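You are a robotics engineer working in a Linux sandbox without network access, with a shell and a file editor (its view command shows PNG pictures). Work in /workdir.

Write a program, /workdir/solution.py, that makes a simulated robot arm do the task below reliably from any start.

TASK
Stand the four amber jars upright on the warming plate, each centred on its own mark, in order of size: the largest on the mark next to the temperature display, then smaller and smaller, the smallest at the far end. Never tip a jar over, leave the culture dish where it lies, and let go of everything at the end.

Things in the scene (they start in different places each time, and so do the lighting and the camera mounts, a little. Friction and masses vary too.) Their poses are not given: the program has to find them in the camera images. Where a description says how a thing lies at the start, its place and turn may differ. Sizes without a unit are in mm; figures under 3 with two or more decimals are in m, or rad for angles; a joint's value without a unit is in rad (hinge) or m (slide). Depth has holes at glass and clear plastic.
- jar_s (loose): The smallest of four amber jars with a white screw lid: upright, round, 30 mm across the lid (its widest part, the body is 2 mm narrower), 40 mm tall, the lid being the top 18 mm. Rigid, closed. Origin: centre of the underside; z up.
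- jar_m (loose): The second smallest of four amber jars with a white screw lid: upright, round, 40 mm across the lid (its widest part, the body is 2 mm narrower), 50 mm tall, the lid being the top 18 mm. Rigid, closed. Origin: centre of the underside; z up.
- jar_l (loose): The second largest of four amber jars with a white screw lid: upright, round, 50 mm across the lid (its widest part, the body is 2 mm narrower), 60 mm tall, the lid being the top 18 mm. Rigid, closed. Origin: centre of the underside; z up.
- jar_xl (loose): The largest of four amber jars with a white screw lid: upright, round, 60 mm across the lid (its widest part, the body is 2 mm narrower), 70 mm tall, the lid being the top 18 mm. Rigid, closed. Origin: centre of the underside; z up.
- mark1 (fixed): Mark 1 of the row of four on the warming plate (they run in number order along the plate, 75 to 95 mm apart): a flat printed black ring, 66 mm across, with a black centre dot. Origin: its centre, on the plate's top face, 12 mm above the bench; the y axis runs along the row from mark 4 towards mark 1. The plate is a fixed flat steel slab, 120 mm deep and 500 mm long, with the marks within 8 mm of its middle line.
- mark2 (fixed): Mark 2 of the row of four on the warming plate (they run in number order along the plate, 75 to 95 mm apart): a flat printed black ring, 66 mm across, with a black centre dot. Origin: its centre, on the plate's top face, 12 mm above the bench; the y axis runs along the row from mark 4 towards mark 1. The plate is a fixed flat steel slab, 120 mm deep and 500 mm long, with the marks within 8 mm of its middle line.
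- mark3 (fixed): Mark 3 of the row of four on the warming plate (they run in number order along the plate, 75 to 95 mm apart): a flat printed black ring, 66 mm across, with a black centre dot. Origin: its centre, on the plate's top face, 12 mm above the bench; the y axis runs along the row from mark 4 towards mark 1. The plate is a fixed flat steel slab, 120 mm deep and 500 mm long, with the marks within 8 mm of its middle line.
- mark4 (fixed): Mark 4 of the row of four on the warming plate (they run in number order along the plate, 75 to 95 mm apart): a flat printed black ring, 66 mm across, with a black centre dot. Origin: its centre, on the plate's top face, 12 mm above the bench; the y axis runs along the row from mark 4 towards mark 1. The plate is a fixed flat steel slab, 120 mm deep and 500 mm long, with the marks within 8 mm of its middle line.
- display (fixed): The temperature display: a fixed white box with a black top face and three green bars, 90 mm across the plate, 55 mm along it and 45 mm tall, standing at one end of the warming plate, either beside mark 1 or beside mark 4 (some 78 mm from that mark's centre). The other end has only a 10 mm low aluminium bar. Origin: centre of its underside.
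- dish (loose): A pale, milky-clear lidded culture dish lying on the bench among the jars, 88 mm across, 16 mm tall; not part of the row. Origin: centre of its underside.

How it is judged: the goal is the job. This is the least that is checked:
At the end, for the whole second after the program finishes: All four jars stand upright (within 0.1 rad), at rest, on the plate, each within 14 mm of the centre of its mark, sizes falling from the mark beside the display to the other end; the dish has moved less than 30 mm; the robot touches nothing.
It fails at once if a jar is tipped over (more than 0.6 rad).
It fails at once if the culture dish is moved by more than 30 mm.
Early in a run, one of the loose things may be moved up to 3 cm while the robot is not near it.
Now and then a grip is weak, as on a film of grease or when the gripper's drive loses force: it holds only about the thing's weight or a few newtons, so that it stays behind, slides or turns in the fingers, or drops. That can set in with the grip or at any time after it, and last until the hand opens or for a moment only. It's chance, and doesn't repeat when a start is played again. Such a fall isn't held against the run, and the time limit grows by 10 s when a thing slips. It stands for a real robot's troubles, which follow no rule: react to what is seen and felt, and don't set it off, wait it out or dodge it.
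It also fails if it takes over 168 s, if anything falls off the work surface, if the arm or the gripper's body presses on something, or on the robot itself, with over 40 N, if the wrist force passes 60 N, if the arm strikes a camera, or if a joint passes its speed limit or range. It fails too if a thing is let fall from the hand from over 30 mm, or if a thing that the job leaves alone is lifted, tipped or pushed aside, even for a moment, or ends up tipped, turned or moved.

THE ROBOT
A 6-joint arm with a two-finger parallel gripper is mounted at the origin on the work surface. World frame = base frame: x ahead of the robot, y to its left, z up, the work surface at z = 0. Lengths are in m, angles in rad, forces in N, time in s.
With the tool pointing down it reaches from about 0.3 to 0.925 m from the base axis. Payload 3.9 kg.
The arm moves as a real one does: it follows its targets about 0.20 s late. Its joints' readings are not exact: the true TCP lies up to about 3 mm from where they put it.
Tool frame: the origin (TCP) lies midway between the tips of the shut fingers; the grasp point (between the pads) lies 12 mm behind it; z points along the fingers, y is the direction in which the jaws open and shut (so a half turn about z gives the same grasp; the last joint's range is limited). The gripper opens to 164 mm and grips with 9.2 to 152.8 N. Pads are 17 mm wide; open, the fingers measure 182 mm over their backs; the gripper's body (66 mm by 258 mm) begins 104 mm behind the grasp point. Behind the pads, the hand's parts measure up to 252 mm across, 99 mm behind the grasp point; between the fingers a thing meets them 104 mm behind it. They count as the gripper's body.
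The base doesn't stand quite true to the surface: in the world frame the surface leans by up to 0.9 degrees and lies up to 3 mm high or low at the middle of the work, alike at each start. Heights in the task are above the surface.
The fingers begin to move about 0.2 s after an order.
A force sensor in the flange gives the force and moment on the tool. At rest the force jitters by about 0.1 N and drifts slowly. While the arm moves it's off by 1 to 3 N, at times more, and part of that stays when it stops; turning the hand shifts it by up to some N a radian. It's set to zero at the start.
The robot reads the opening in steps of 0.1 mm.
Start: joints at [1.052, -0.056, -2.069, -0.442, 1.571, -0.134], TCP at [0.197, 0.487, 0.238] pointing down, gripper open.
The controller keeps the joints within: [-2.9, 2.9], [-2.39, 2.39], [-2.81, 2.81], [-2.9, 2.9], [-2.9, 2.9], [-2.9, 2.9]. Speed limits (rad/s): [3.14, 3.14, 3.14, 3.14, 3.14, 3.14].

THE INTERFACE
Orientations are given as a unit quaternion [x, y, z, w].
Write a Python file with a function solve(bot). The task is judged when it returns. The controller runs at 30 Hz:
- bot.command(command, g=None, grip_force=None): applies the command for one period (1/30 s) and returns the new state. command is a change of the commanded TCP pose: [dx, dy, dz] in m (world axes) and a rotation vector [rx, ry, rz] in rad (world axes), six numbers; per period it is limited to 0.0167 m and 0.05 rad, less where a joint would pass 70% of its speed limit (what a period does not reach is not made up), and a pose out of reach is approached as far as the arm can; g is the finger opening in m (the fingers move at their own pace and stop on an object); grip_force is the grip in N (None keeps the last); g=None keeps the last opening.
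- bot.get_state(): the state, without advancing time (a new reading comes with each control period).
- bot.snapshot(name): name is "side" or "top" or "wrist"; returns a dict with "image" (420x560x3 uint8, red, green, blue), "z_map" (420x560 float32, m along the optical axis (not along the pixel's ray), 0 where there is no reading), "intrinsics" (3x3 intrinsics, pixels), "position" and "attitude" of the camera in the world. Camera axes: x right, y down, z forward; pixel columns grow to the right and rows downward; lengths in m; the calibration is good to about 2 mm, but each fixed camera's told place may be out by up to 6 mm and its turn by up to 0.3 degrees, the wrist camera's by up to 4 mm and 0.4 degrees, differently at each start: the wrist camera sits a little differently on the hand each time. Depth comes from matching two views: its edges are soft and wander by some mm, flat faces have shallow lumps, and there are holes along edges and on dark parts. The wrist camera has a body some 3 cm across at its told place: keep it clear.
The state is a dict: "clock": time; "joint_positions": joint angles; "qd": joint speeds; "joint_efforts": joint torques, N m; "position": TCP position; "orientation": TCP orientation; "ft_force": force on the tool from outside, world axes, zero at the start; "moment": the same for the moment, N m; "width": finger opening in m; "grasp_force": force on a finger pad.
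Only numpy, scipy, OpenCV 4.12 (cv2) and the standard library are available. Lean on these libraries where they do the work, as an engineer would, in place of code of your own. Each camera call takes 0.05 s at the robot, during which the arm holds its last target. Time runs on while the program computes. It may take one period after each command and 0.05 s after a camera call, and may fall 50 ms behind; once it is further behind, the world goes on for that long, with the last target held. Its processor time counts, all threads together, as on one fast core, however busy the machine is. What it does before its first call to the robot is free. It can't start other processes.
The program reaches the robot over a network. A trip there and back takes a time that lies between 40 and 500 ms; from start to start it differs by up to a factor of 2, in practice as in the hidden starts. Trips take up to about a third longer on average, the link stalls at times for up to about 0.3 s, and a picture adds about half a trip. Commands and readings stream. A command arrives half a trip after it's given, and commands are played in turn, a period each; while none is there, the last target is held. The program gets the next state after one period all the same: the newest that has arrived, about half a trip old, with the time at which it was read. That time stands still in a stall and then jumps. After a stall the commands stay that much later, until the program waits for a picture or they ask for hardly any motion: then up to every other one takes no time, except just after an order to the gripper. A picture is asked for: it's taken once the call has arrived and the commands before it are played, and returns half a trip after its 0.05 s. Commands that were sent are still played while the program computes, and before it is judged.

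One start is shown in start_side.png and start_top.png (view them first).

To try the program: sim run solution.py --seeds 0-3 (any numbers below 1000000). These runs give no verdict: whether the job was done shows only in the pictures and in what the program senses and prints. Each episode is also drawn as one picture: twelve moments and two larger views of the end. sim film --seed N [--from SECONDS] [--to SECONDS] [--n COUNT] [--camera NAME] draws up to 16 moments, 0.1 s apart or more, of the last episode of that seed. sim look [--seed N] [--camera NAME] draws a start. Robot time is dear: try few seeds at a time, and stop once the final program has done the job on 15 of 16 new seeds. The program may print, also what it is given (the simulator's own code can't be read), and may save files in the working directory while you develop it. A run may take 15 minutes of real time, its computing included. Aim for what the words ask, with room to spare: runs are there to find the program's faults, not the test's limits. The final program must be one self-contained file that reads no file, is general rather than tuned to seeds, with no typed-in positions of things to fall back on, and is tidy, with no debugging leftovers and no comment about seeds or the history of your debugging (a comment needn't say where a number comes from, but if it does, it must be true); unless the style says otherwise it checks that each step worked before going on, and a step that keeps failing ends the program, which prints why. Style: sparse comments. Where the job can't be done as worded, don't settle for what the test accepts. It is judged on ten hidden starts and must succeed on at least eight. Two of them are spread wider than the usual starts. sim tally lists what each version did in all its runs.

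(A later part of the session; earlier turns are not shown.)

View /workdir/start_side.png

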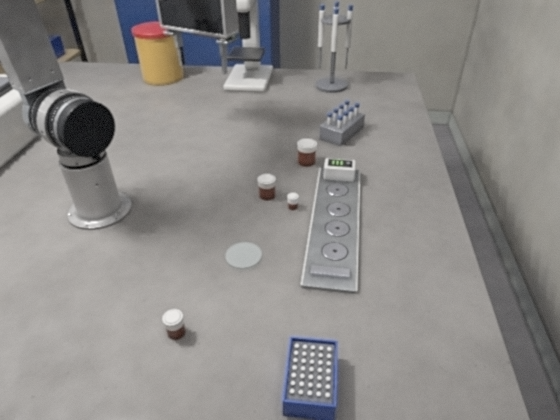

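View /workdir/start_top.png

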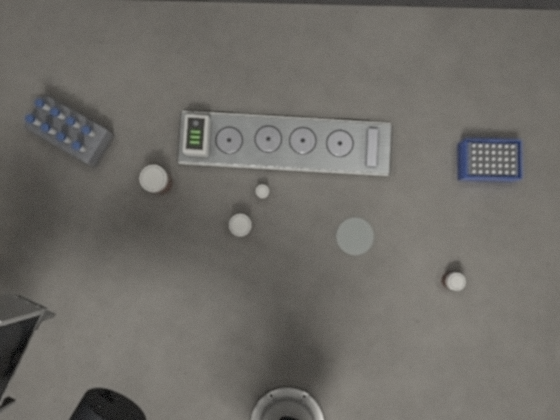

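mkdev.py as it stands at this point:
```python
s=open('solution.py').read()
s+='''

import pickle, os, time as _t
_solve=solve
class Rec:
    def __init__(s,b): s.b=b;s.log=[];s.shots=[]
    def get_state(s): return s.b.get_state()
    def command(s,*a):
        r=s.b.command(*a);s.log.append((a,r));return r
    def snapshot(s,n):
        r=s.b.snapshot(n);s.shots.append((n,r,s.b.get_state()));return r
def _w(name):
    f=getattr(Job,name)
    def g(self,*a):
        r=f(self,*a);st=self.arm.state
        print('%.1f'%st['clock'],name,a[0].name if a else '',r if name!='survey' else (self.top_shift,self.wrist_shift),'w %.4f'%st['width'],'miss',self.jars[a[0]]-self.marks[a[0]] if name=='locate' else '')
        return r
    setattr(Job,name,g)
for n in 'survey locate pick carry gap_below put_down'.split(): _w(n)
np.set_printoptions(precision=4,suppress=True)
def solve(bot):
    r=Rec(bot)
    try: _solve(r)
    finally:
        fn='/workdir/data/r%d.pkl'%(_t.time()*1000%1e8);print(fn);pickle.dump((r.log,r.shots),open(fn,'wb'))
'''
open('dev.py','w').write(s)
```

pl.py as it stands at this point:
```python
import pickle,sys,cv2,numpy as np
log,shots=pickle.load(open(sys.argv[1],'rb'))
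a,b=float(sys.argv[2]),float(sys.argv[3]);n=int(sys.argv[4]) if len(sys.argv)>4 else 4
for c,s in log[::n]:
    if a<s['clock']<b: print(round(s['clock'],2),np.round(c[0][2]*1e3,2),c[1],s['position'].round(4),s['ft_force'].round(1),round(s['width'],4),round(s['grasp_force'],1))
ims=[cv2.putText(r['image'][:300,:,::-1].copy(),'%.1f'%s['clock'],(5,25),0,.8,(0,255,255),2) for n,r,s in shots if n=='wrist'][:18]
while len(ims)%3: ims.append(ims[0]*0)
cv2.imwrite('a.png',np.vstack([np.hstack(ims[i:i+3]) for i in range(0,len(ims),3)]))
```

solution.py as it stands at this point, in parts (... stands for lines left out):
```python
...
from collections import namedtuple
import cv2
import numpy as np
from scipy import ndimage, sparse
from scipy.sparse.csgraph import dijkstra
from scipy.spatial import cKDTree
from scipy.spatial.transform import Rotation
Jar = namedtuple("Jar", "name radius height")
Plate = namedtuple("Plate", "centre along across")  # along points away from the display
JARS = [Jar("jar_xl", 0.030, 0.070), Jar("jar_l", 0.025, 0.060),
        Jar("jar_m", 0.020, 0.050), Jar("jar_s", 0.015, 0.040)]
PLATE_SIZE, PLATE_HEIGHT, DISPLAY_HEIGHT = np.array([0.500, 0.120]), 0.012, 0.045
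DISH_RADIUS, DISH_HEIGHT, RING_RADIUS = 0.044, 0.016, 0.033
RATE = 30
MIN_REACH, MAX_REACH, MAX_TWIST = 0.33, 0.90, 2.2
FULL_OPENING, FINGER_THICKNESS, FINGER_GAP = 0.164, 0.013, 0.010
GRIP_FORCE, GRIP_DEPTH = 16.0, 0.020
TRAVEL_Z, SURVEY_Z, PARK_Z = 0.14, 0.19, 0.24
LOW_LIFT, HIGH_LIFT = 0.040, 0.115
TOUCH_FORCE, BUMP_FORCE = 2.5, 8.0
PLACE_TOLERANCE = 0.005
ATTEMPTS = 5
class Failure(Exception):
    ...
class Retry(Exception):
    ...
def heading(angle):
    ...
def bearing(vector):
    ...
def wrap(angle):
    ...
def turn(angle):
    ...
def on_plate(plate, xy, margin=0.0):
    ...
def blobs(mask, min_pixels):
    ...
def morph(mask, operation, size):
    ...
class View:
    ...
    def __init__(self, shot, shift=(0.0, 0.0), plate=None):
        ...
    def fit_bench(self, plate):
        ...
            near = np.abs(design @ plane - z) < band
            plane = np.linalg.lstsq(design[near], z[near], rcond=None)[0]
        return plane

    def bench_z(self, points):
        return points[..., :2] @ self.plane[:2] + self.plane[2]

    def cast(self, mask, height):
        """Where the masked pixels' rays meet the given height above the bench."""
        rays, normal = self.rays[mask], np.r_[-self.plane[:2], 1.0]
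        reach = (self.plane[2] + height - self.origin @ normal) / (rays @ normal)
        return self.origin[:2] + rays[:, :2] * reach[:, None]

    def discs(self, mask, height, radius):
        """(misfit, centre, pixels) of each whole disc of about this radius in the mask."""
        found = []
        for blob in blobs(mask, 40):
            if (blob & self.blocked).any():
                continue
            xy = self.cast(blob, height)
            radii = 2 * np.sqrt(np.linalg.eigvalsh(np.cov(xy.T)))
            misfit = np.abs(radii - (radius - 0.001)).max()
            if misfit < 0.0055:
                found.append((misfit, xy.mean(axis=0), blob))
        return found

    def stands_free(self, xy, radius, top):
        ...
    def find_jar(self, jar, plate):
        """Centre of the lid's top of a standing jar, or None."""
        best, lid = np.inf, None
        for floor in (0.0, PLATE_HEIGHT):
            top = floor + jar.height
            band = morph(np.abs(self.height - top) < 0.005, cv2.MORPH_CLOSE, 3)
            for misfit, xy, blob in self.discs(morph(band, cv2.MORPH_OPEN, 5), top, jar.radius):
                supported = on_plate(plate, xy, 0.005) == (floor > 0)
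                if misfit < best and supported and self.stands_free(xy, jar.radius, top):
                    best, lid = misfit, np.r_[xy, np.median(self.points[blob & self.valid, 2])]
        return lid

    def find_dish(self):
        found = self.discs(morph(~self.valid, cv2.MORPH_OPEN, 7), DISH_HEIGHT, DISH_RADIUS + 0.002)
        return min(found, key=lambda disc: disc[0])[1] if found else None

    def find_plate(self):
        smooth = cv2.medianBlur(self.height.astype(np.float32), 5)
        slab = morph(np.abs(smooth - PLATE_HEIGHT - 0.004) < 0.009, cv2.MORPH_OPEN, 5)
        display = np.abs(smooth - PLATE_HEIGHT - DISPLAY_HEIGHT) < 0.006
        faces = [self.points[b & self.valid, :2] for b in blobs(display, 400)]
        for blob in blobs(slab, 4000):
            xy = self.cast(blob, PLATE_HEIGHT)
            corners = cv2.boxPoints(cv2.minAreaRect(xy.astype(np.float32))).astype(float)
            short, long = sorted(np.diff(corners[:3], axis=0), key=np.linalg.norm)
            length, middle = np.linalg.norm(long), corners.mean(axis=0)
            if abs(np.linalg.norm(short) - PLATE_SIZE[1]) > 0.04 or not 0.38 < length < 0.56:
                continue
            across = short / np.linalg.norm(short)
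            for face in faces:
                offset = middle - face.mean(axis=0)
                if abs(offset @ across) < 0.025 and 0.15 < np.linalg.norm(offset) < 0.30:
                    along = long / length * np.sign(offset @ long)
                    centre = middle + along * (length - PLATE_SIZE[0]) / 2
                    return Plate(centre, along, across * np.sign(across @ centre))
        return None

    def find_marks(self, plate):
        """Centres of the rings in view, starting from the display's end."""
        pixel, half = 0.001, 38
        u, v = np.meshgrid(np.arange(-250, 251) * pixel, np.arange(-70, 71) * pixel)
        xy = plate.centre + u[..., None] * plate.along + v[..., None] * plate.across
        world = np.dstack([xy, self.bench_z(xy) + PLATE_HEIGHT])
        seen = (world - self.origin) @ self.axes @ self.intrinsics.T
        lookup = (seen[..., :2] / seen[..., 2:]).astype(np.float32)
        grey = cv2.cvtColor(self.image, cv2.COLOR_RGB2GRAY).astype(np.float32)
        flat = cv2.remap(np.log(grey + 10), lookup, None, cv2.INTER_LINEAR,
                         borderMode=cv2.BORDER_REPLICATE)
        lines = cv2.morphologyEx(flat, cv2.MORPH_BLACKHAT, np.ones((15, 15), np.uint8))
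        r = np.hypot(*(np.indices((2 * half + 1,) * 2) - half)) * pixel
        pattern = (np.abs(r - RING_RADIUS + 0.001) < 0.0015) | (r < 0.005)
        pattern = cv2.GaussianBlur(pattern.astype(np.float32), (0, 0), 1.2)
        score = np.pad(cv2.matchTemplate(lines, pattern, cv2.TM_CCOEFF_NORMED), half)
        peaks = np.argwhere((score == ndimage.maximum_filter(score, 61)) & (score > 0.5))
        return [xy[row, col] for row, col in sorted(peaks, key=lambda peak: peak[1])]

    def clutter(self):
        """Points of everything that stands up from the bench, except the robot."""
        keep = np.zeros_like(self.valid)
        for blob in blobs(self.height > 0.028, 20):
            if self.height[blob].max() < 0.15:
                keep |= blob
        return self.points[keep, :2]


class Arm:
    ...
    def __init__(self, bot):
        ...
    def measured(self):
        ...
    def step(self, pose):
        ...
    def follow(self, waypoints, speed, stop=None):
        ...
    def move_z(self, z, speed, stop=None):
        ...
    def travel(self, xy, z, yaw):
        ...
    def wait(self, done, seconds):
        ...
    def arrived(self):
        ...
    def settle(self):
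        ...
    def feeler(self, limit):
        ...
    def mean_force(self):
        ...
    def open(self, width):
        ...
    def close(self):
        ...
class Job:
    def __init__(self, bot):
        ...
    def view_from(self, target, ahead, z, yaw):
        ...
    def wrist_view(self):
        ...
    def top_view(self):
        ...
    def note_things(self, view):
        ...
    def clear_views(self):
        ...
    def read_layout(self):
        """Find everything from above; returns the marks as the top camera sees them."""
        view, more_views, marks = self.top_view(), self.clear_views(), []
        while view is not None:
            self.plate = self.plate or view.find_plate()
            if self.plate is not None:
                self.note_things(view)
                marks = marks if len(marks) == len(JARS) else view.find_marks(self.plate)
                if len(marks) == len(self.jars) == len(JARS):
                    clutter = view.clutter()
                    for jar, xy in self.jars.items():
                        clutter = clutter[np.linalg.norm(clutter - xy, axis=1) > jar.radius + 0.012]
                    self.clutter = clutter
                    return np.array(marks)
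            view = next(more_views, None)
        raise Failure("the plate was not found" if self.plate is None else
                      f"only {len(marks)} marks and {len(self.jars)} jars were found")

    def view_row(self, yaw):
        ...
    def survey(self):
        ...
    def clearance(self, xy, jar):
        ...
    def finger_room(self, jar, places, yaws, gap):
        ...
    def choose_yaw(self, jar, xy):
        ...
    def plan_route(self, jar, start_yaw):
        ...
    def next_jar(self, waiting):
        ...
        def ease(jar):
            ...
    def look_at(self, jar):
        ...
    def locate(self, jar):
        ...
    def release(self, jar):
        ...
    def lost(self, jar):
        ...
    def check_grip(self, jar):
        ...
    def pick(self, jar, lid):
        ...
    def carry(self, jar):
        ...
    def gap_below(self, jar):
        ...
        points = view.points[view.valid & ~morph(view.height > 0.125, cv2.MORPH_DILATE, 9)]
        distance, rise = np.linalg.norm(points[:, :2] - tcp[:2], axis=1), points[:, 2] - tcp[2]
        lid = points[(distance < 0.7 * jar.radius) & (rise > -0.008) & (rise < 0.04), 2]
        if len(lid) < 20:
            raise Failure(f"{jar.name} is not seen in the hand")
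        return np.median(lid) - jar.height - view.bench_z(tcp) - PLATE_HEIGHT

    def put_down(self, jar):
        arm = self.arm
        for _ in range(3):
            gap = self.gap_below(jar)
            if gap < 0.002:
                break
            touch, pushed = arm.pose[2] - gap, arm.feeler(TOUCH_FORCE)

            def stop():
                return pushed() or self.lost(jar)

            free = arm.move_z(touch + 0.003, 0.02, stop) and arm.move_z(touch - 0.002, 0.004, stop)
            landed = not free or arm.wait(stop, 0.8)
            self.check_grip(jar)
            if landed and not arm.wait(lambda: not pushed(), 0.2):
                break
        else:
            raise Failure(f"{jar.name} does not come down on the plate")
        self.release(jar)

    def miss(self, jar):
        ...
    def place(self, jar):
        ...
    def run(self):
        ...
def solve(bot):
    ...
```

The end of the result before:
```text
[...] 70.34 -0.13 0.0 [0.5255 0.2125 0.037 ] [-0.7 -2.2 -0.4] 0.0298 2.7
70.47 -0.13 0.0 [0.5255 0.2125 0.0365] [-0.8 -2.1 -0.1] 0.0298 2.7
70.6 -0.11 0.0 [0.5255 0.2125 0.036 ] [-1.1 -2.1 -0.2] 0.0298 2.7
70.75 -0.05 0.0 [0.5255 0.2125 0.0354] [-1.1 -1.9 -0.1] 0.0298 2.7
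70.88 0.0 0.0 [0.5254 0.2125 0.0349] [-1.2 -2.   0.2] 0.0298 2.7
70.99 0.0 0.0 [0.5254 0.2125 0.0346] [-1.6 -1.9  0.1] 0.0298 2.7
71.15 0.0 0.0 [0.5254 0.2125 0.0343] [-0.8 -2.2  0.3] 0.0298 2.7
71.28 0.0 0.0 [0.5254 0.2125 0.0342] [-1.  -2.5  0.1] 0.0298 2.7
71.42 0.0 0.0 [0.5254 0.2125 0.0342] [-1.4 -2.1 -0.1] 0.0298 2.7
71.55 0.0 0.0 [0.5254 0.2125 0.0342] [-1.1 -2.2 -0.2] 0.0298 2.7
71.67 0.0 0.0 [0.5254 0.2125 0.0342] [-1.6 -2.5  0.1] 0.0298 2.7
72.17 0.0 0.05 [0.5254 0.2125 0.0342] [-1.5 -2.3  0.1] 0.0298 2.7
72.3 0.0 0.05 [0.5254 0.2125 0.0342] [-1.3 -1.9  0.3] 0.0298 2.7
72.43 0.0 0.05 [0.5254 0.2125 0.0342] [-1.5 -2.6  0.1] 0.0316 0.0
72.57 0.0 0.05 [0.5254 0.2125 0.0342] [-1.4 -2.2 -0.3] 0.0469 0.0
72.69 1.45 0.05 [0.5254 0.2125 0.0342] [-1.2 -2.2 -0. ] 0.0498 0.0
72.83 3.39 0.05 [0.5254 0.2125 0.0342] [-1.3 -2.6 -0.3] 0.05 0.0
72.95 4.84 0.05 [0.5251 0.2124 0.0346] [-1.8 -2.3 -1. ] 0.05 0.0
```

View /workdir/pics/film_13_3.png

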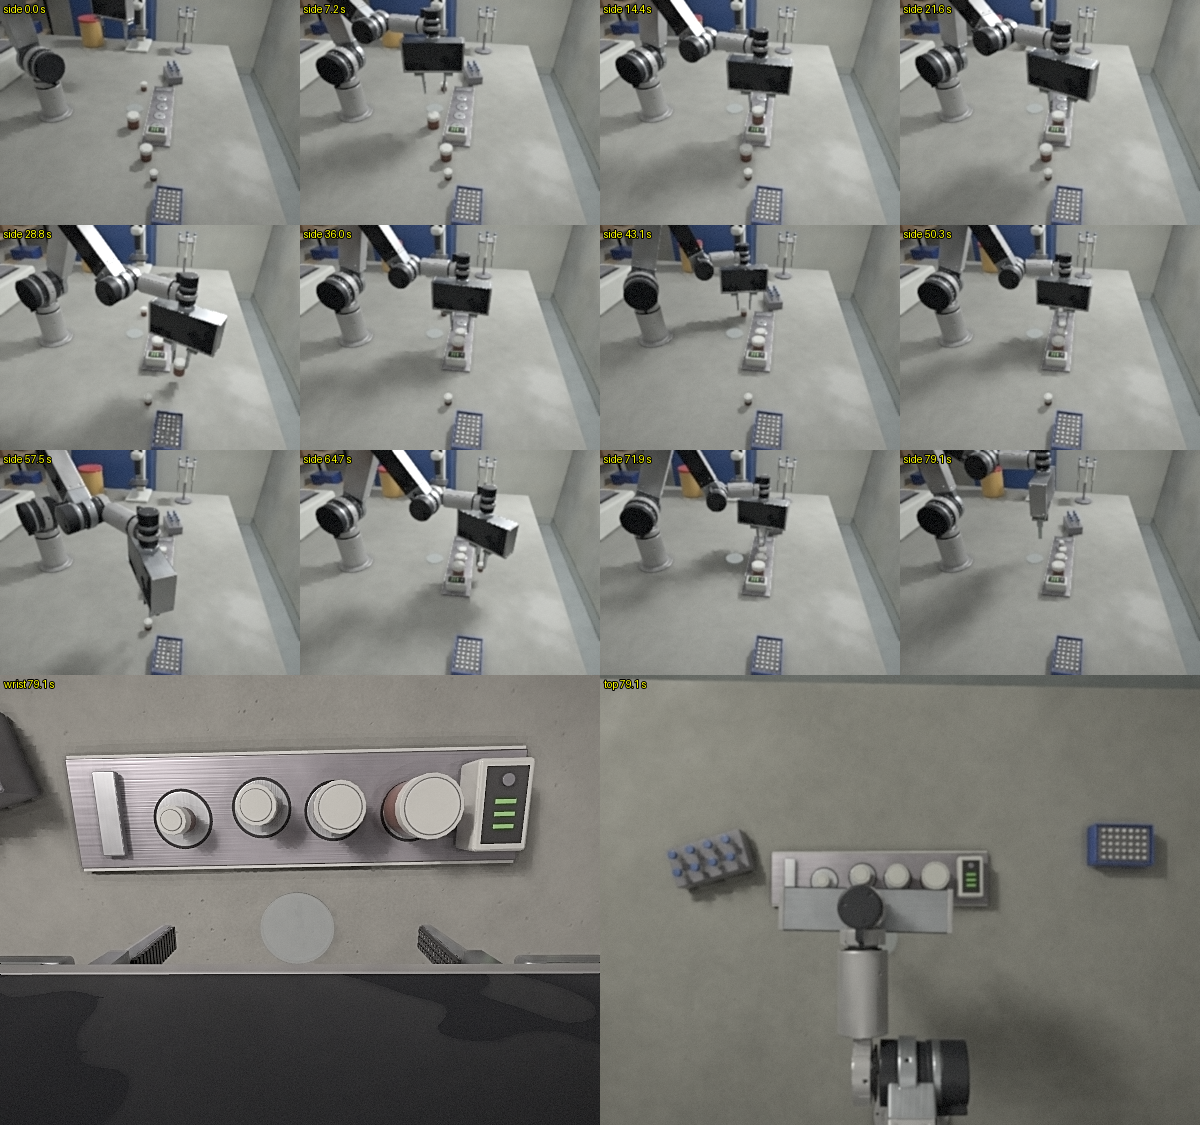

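```bash
cd /workdir; python3 - <<'E'
s=open('solution.py').read()
def rep(a,b):
    global s
    assert s.count(a)==1,a
    s=s.replace(a,b)
def between(a,b,new):
    global s
    i=s.index(a);j=s.index(b,i);s=s[:i]+new+s[j:]
between("    def put_down","    def miss(",'''    def lower(self, jar, gap):
        """Close the gap under the held jar; True if the plate is felt."""
        arm = self.arm
        touch, pushed = arm.pose[2] - gap, arm.feeler(TOUCH_FORCE)

        def stop():
            return pushed() or self.lost(jar)

        if arm.move_z(touch + 0.003, 0.02, stop) and arm.move_z(touch - 0.002, 0.004, stop):
            arm.wait(stop, 0.8)
        arm.wait(lambda: self.lost(jar), 0.15)
        self.check_grip(jar)
        if not pushed():
            return False
        arm.move_z(max(arm.pose[2], arm.measured()[2] - 0.0008), 0.02)
        return True

    def put_down(self, jar):
        for _ in range(3):
            gap = self.gap_below(jar)
            if gap < 0.002 or self.lower(jar, gap):
                return self.release(jar)
        raise Failure(f"{jar.name} does not come down on the plate")

''')
rep('''        for blob in blobs(self.height > 0.028, 20):''','''        for blob in blobs(self.smooth_height() > PLATE_HEIGHT + 0.007, 60):''')
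rep("        return self.points[keep, :2]","        return self.points[keep & self.valid, :2]")
rep("        smooth = cv2.medianBlur(self.height.astype(np.float32), 5)\n","        smooth = self.smooth_height()\n")
rep("    def cast(self","    def smooth_height(self):\n        return cv2.medianBlur(self.height.astype(np.float32), 5)\n\n    def cast(self")
rep("jar.radius + 0.012]","jar.radius + 0.015]")
open('solution.py','w').write(s)
E
cat > t2.py <<'E'
import pickle,glob,numpy as np,cv2
src=open('solution.py').read()
src=src.replace("        peaks = np.argwhere","        self.sc=np.sort(score[(score == ndimage.maximum_filter(score, 61))&(score>.1)])[::-1][:5]\n        peaks = np.argwhere").replace("                    best, lid = misfit,","                    MF.append((misfit,self.origin[2]>1))\n                    best, lid = misfit,")
MF=[];exec(src);np.set_printoptions(precision=2,suppress=True)
ims=[]
for f in sorted(glob.glob('data/r*.pkl')):
    log,shots=pickle.load(open(f,'rb'))
    v=View(shots[0][1]);p=v.find_plate();v.find_marks(p);print(f,v.sc,end=' ')
    c=v.clutter();im=np.zeros((300,500,3),np.uint8)
    for j in JARS:
        l=v.find_jar(j,p);c=c[np.linalg.norm(c-l[:2],axis=1)>j.radius+.015];cv2.circle(im,(int(250-l[1]*400),int(360-l[0]*400)),int(j.radius*400),(0,200,0))
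    for q in c: cv2.circle(im,(int(250-q[1]*400),int(360-q[0]*400)),0,(255,255,255))
    ims.append(im)
    for k in (1,2):
        w=View(shots[k][1],plate=p);w.find_marks(p);print(w.sc,end=' ')
    print()
    for n,r,s in shots:
        w=View(r,plate=p);[w.find_jar(j,p) for j in JARS]
MF=np.array(MF)
for t in(0,1):print(t,np.percentile(MF[MF[:,1]==t,0]*1e3,[50,90,99,100]))
cv2.imwrite('a.png',np.vstack([np.hstack(ims[:3]),np.hstack(ims[3:6])]))
E
python3 t2.py
```

View /workdir/a.png

```text
data/r21483566.pkl [0.84 0.84 0.81 0.79 0.22] [0.89 0.89 0.87 0.86 0.26] [0.88 0.88 0.87 0.7  0.26] 
data/r21486453.pkl [0.81 0.78 0.77 0.72 0.23] [0.88 0.87 0.86 0.8  0.28] [0.88 0.86 0.85 0.74 0.29] 
data/r21611265.pkl [0.79 0.79 0.76 0.76 0.21] [0.9  0.88 0.87 0.79 0.17] [0.88 0.88 0.88 0.74 0.26] 
data/r21618176.pkl [0.87 0.86 0.82 0.81 0.21] [0.88 0.88 0.86 0.73 0.28] [0.87 0.87 0.87 0.82 0.16] 
data/r21622172.pkl [0.8  0.8  0.79 0.76 0.21] [0.9  0.88 0.88 0.86 0.26] [0.89 0.89 0.88 0.75 0.31] 
data/r21631875.pkl [0.79 0.78 0.77 0.74 0.22] [0.87 0.87 0.86 0.84 0.19] [0.87 0.87 0.87 0.71 0.28] 
0 [0.69 1.7  2.18 2.62]
1 [2.88 4.28 5.16 5.5 ]
```

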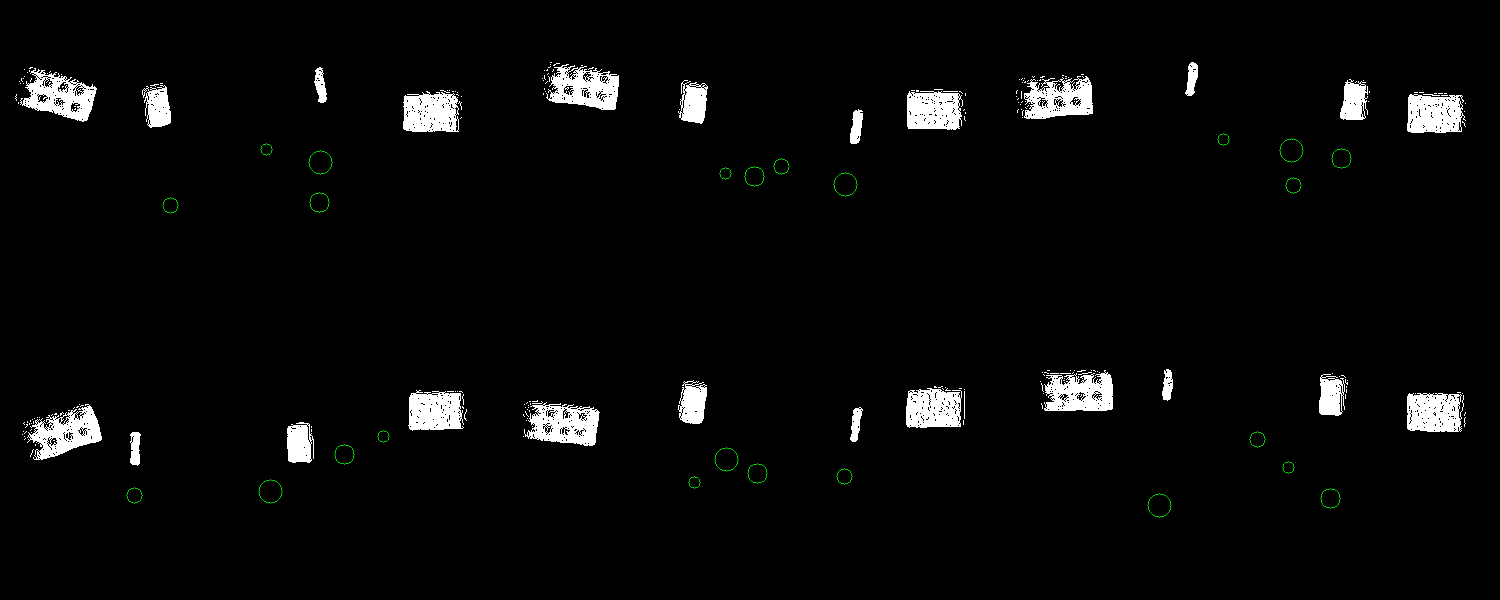

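```bash
cd /workdir; python3 - <<'E'
s=open('solution.py').read()
def rep(a,b):
    global s
    assert s.count(a)==1,a
    s=s.replace(a,b)
def between(a,b,new):
    global s
    i=s.index(a);j=s.index(b,i);s=s[:i]+new+s[j:]
rep('''        found = []
        for blob in blobs(mask, 40):''','''        found = []
        radius -= 0.003 * self.origin[2]  # soft edges shrink a top face, more from further away
        for blob in blobs(mask, 30):''')
rep("np.abs(radii - (radius - 0.001)).max()","np.abs(radii - radius).max()")
rep("DISH_RADIUS + 0.002)","DISH_RADIUS + 0.003)")
between("    def clutter(self):","\n\nclass Arm",'''    def clutter(self, jars):
        """Points of everything that stands up from the bench, except the robot and the jars."""
        keep = np.zeros_like(self.valid)
        for blob in blobs(self.smooth_height() > PLATE_HEIGHT + 0.007, 60):
            if self.height[blob].max() < 0.15:
                keep |= blob & self.valid
        for jar, xy in jars.items():
            outlines = [self.points[keep, :2], self.cast(keep, jar.height)]
            keep[keep.copy()] = np.linalg.norm(outlines - xy, axis=-1).min(axis=0) > jar.radius + 0.015
        return self.points[keep, :2]
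''')
between("                    clutter = view.clutter()","                    return np.array(marks)","                    self.clutter = view.clutter(self.jars)\n")
open('solution.py','w').write(s)
E
sed -i 's/c=v.clutter()/c=v.clutter({j:v.find_jar(j,p)[:2] for j in JARS});print(v.find_dish(),len(c),end="")/' t2.py; python3 t2.py
python3 mkdev.py; cp dev.py inj.py; cat >> inj.py <<'E'

_step=Arm.step; _carry=Job.carry; _look=Job.look_at; _fp=View.find_plate
C={'n':0,'k':None,'look':0,'fp':0}
def carry(self,jar):
    C['n']+=1; C['jar']=jar; C['job']=self; C['k']=0 if C['n'] in (1,3,5) else None
    try: return _carry(self,jar)
    finally: C['k']=None
def step(self,pose):
    if C['k'] is not None:
        j=C['jar'];d=np.linalg.norm(pose[:2]-C['job'].marks[j])
        if C['k']>0 or d<{1:.03,3:.0005,5:.13}[C['n']]:
            C['k']+=1
            self.opening=2*j.radius+.002 if C['k']<12 else 0.0
    _step(self,pose)
def look(self,jar):
    C['look']+=1;r=_look(self,jar)
    return None if C['look']==2 else r
def fp(self):
    C['fp']+=1
    return None if C['fp']<3 else _fp(self)
Arm.step=step;Job.carry=carry;Job.look_at=look;View.find_plate=fp
E
sim run inj.py --seeds 6-7
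```

```text
data/r21483566.pkl [0.84 0.84 0.81 0.79 0.22] [0.47 0.27] 6860[0.89 0.89 0.87 0.86 0.26] [0.88 0.88 0.87 0.7  0.26] 
data/r21486453.pkl [0.81 0.78 0.77 0.72 0.23] [0.44 0.22] 7514[0.88 0.87 0.86 0.8  0.28] [0.88 0.86 0.85 0.74 0.29] 
data/r21611265.pkl [0.79 0.79 0.76 0.76 0.21] [0.43 0.26] 7163[0.9  0.88 0.87 0.79 0.17] [0.88 0.88 0.88 0.74 0.26] 
data/r21618176.pkl [0.87 0.86 0.82 0.81 0.21] [0.4  0.08] 6903[0.88 0.88 0.86 0.73 0.28] [0.87 0.87 0.87 0.82 0.16] 
data/r21622172.pkl [0.8  0.8  0.79 0.76 0.21] [0.44 0.28] 6885[0.9  0.88 0.88 0.86 0.26] [0.89 0.89 0.88 0.75 0.31] 
data/r21631875.pkl [0.79 0.78 0.77 0.74 0.22] [0.47 0.11] 6959[0.87 0.87 0.86 0.84 0.19] [0.87 0.87 0.87 0.71 0.28] 
0 [0.84 1.89 2.43 2.74]
1 [1.81 3.11 4.49 5.44]
seed 6: ran (84.23 s, 0.76 s of it while the program computed)
  peaks (forces smoothed over 0.04 s; joint_speed as a share of its limit): {'wrist_N': 13.47, 'joint_speed': 0.45}
  printed:
    11.8 survey  (array([0.004 , 0.0013]), array([0.0024, 0.0016])) w 0.1640 miss 
    14.8 locate jar_xl [0.5816 0.3289 0.0749] w 0.0800 miss [-0.0695  0.2886]
    19.4 pick jar_xl None w 0.0596 miss 
    jar_xl at 26 s: it slipped out of the fingers
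    34.1 locate jar_xl [0.6338 0.0288 0.0876] w 0.0800 miss [-0.0172 -0.0115]
    38.8 pick jar_xl None w 0.0596 miss 
    jar_xl at 40 s: it slipped out of the fingers
    41.3 locate jar_xl [0.6339 0.0287 0.0876] w 0.0794 miss [-0.0172 -0.0116]
    45.8 pick jar_xl None w 0.0596 miss 
    jar_xl at 49 s: it slipped out of the fingers
    49.8 locate jar_xl [0.6728 0.038  0.0874] w 0.0796 miss [ 0.0218 -0.0024]
    54.4 pick jar_xl None w 0.0596 miss 
    56.5 carry jar_xl None w 0.0596 miss 
    56.6 gap_below jar_xl 0.01679547862832837 w 0.0596 miss 
    61.2 put_down jar_xl None w 0.0800 miss 
    62.4 locate jar_xl [0.6525 0.0399 0.0874] w 0.0800 miss [ 0.0015 -0.0005]
    64.9 locate jar_l [ 0.5027 -0.184   0.0667] w 0.0700 miss [-0.1413 -0.1345]
    69.5 pick jar_l None w 0.0496 miss 
    jar_l at 73 s: it slipped out of the fingers
    Stopped: jar_l is nowhere to be seen standing
    /workdir/data/r21767546.pkl
seed 7: ran (124.11 s, 0.83 s of it while the program computed)
  peaks (forces smoothed over 0.04 s; joint_speed as a share of its limit): {'wrist_N': 15.45, 'joint_speed': 0.46}
  printed:
    11.7 survey  (array([0.0031, 0.0014]), array([0.0027, 0.0003])) w 0.1640 miss 
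    13.9 locate jar_xl [0.4704 0.0701 0.0738] w 0.0800 miss [-0.1517 -0.0386]
    18.6 pick jar_xl None w 0.0597 miss 
    jar_xl at 20 s: it slipped out of the fingers
    27.2 locate jar_xl [0.4712 0.0714 0.0739] w 0.0800 miss [-0.1509 -0.0373]
    31.8 pick jar_xl None w 0.0597 miss 
    jar_xl at 33 s: it slipped out of the fingers
    34.6 locate jar_xl [0.4704 0.0725 0.0739] w 0.0797 miss [-0.1517 -0.0363]
    39.2 pick jar_xl None w 0.0597 miss 
    jar_xl at 43 s: it slipped out of the fingers
    44.7 locate jar_xl [0.6314 0.1205 0.0849] w 0.0790 miss [0.0093 0.0118]
    49.2 pick jar_xl None w 0.0597 miss 
    53.5 carry jar_xl None w 0.0597 miss 
    53.5 gap_below jar_xl 0.01684415779989749 w 0.0597 miss 
    58.0 put_down jar_xl None w 0.0800 miss 
    59.1 locate jar_xl [0.6234 0.1085 0.0849] w 0.0800 miss [ 0.0013 -0.0002]
    61.2 locate jar_l [0.5021 0.173  0.0629] w 0.0700 miss [-0.1215  0.1543]
    65.9 pick jar_l None w 0.0496 miss 
    jar_l at 69 s: it slipped out of the fingers
    71.8 locate jar_l [0.5087 0.077  0.0632] w 0.0700 miss [-0.115   0.0584]
    76.4 pick jar_l None w 0.0496 miss 
    79.7 carry jar_l None w 0.0496 miss 
    79.7 gap_below jar_l 0.016642195233875622 w 0.0496 miss 
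    84.4 put_down jar_l None w 0.0700 miss 
    85.5 locate jar_l [0.6247 0.0188 0.0751] w 0.0700 miss [0.001  0.0001]
    88.0 locate jar_m [ 0.4813 -0.1729  0.0542] w 0.0600 miss [-0.1279 -0.107 ]
    92.8 pick jar_m None w 0.0396 miss 
    96.4 carry jar_m None w 0.0396 miss 
    96.4 gap_below jar_m 0.016500994077208394 w 0.0396 miss 
    101.1 put_down jar_m None w 0.0600 miss 
    102.2 locate jar_m [ 0.6104 -0.0653  0.0654] w 0.0600 miss [0.0012 0.0005]
    104.5 locate jar_s [ 0.444  -0.0743  0.0437] w 0.0500 miss [-0.1715  0.074 ]
    109.3 pick jar_s None w 0.0295 miss 
    113.1 carry jar_s None w 0.0295 miss 
    113.1 gap_below jar_s 0.016400733631246483 w 0.0295 miss 
    117.9 put_down jar_s None w 0.0500 miss 
    119.2 locate jar_s [ 0.6163 -0.1481  0.0555] w 0.0500 miss [0.0008 0.0002]
    Done; off centre by 1.9, 1.5, 2.2, 3.8 mm
    /workdir/data/r21789774.pkl
seed 6 drawn, picture: /workdir/pics/film_15_6.png
seed 7 drawn, picture: /workdir/pics/film_15_7.png
2 run
```

```bash
cd /workdir; python3 pl.py data/r21767546.pkl 70.5 74.5 3;  python3 pl.py data/r21767546.pkl 38.5 41 3; sim film --seed 6 --from 71.6 --to 74.6 --n 16 --camera wrist; sim tally
```

View /workdir/a.png

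```text
70.59 -0.02 0.0 [ 0.503  -0.1836  0.078 ] [-1.2 -0.2 -0.4] 0.0496 16.0
70.68 -0.02 0.0 [ 0.503  -0.1836  0.0823] [-1.3 -0.1 -1.1] 0.0496 16.0
70.78 -0.02 0.0 [ 0.5031 -0.1836  0.0851] [-2.  -0.2 -0.5] 0.0496 16.0
70.89 -0.02 0.0 [ 0.5044 -0.1835  0.0866] [-2.8 -0.2 -1.2] 0.0496 16.0
71.0 -0.02 0.0 [ 0.5091 -0.1827  0.0876] [-1.5 -0.6 -0.6] 0.0496 16.0
71.1 -0.03 0.0 [ 0.5162 -0.1798  0.0875] [-2.  -0.4 -0.4] 0.0496 16.0
71.17 -0.03 0.052000000000000005 [ 0.5229 -0.176   0.0874] [-0.3  0.6  0. ] 0.0496 16.0
71.25 -0.03 0.052000000000000005 [ 0.53   -0.1711  0.0872] [-1.5 -0.  -0.8] 0.0496 16.0
71.4 -0.02 0.052000000000000005 [ 0.5454 -0.1607  0.087 ] [-2.2  1.  -0.7] 0.0496 16.0
71.5 -0.02 0.052000000000000005 [ 0.5569 -0.1558  0.0869] [-1.8  1.1 -0.6] 0.0496 16.0
71.6 -0.02 0.0 [ 0.5688 -0.1528  0.0868] [-1.7  1.4  1. ] 0.0501 0.0
71.69 -0.02 0.0 [ 0.5798 -0.1501  0.0869] [-1.   0.1  0.8] 0.0517 0.0
71.77 -0.03 0.0 [ 0.5884 -0.1467  0.0868] [-1.2 -0.9  0.7] 0.0519 0.0
71.89 -0.03 0.0 [ 0.6015 -0.1383  0.0866] [-1.5  0.4 -0.2] 0.052 0.0
71.98 -0.03 0.0 [ 0.6103 -0.1307  0.0865] [-1.5 -0.1 -0.2] 0.051 0.0
72.1 0.5 0.0 [ 0.6199 -0.1195  0.0865] [-1.6  0.5 -0.2] 0.037 0.0
72.2 1.98 0.0 [ 0.6262 -0.1085  0.0864] [-1.2  0.4  0.2] 0.0225 0.0
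72.26 3.47 0.0 [ 0.6293 -0.1017  0.0863] [-1.6  0.6 -0.3] 0.0137 0.0
72.37 4.95 0.0 [ 0.6347 -0.0892  0.0862] [-1.2  1.9  0.1] 0.0019 0.0
72.5 3.96 0.0 [ 0.6387 -0.0798  0.0874] [-0.8  0.9 -0.4] 0.0004 0.0
72.6 2.48 0.0 [ 0.6394 -0.0773  0.091 ] [-1.3  0.8 -0.5] 0.0004 0.0
72.65 0.99 0.0 [ 0.6397 -0.0768  0.0947] [-1.7  1.6 -0.6] 0.0004 0.0
72.78 0.0 0.07 [ 0.6404 -0.0764  0.1084] [-1.1  0.6 -1.6] 0.0004 0.0
72.89 0.0 0.07 [ 0.6409 -0.0763  0.1224] [-2.2  0.5  0.1] 0.0004 0.0
73.0 0.0 0.07 [ 0.641  -0.0763  0.1322] [-1.4  0.6  1. ] 0.0004 0.0
73.08 0.0 0.07 [ 0.6409 -0.0763  0.1364] [-1.5  1.6  0.9] 0.0004 0.0
73.2 0.0 0.07 [ 0.6399 -0.0809  0.1392] [-1.   2.3  0.4] 0.0022 0.0
73.3 0.0 0.07 [ 0.6378 -0.0932  0.1399] [-1.6  2.9 -0.5] 0.0142 0.0
73.39 0.0 0.07 [ 0.6348 -0.1124  0.1407] [-1.7  2.4  0.2] 0.0276 0.0
73.48 0.0 0.07 [ 0.6301 -0.1359  0.1413] [-0.9 -0.5 -0.1] 0.0412 0.0
73.6 0.0 0.07 [ 0.6229 -0.1632  0.1413] [-1.3 -0.8 -0.3] 0.0586 0.0
73.67 0.0 0.07 [ 0.6189 -0.176   0.1412] [-1.6 -1.2  1. ] 0.0673 0.0
73.73 0.0 0.07 [ 0.6166 -0.1827  0.141 ] [-2.  -0.6 -0.1] 0.0692 0.0
73.85 0.0 0.07 [ 0.6141 -0.1892  0.1408] [-1.9 -0.4  0.1] 0.0699 0.0
74.4 0.12 0.07 [ 0.6129 -0.1922  0.1406] [-1.7  1.1  0.4] 0.07 0.0
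38.6 0.0 0.0 [0.634  0.0292 0.0683] [ 0.2  0.1 -0. ] 0.0759 0.0
38.67 0.0 0.0 [0.634  0.0292 0.0683] [-0.1 -0.1  0. ] 0.0662 0.0
38.79 0.22 0.0 [0.634  0.0292 0.0683] [-0.4 -0.1 -0.4] 0.0596 16.0
38.9 0.86 0.0 [0.634  0.0292 0.0683] [-0.3 -0.1  0.1] 0.0597 8.9
39.0 1.51 0.0 [0.634  0.0292 0.0683] [-0.6  0.1  0.4] 0.0599 3.4
39.08 2.15 0.0 [0.634  0.0292 0.0683] [-0.2  0.2  0. ] 0.0599 3.3
39.18 2.15 0.0 [0.6338 0.0292 0.0683] [ 0.3 -0.2 -0.5] 0.0599 3.3
39.29 1.51 0.0 [0.6329 0.0292 0.0698] [-0.1  0.1 -0.7] 0.0599 3.3
39.4 0.86 0.0 [0.6331 0.0292 0.0745] [-0.7  0.3 -1. ] 0.0598 3.3
39.5 0.22 0.0 [0.6336 0.0292 0.0805] [-0.4  0.1  0.2] 0.0595 3.3
39.59 0.49 0.0 [0.6341 0.0292 0.0862] [-0.8 -0.1  0.3] 0.0374 0.0
39.68 1.97 0.0 [0.6341 0.0292 0.0905] [-0.9  0.2  0.2] 0.0107 0.0
39.73 3.45 0.0 [0.6341 0.0292 0.0923] [-0.5 -0.2  0.1] 0.0037 0.0
39.9 4.44 0.0 [0.6343 0.0292 0.0953] [ 0.2 -0.  -0.3] 0.0004 0.0
40.0 2.96 0.0 [0.6344 0.0294 0.0967] [-0.1 -0.2 -0.6] 0.0004 0.0
40.1 1.48 0.0 [0.6345 0.0294 0.1007] [-0.1  0.2 -0.8] 0.0004 0.0
40.2 0.0 0.08 [0.6347 0.0295 0.1084] [-0.6  0.  -0.1] 0.0004 0.0
40.29 0.0 0.08 [0.6351 0.0295 0.1182] [-0.9  0.2  0.9] 0.0004 0.0
40.38 0.0 0.08 [0.6353 0.0295 0.1268] [-0.6 -0.  -0.3] 0.0004 0.0
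40.5 0.0 0.08 [0.6353 0.0295 0.1357] [ 0.  -0.4  0.8] 0.0004 0.0
40.59 0.0 0.08 [0.6345 0.0285 0.1387] [-0.4  1.8 -0.8] 0.0004 0.0
40.67 0.0 0.08 [0.6334 0.0241 0.1405] [0.7 1.8 1.2] 0.0037 0.0
40.75 0.0 0.08 [0.629  0.0148 0.1406] [-0.4  1.6 -1.1] 0.0142 0.0
40.88 0.0 0.08 [ 0.6194 -0.0063  0.1406] [ 0.2 -0.3  0.4] 0.0337 0.0
picture: /workdir/pics/part_0_6.png
version 1, grab.py: 6 runs, on seeds 0-5; peak wrist force 0 N, highest fall 0 mm, largest shift of a thing to be left alone 0 mm
version 2, ex.py: 1 runs, on seeds 0; peak wrist force 1 N, highest fall 0 mm, largest shift of a thing to be left alone 0 mm
version 3, dev.py: 2 runs, on seeds 0-1; peak wrist force 15 N, highest fall 0 mm, largest shift of a thing to be left alone 0 mm
version 4, dev.py: 4 runs, on seeds 2-5; peak wrist force 16 N, highest fall 0 mm, largest shift of a thing to be left alone 0 mm
version 5, inj.py: 2 runs, on seeds 6-7; peak wrist force 15 N, highest fall 18 mm, largest shift of a thing to be left alone 0 mm
The program as it stands hasn't run.
```

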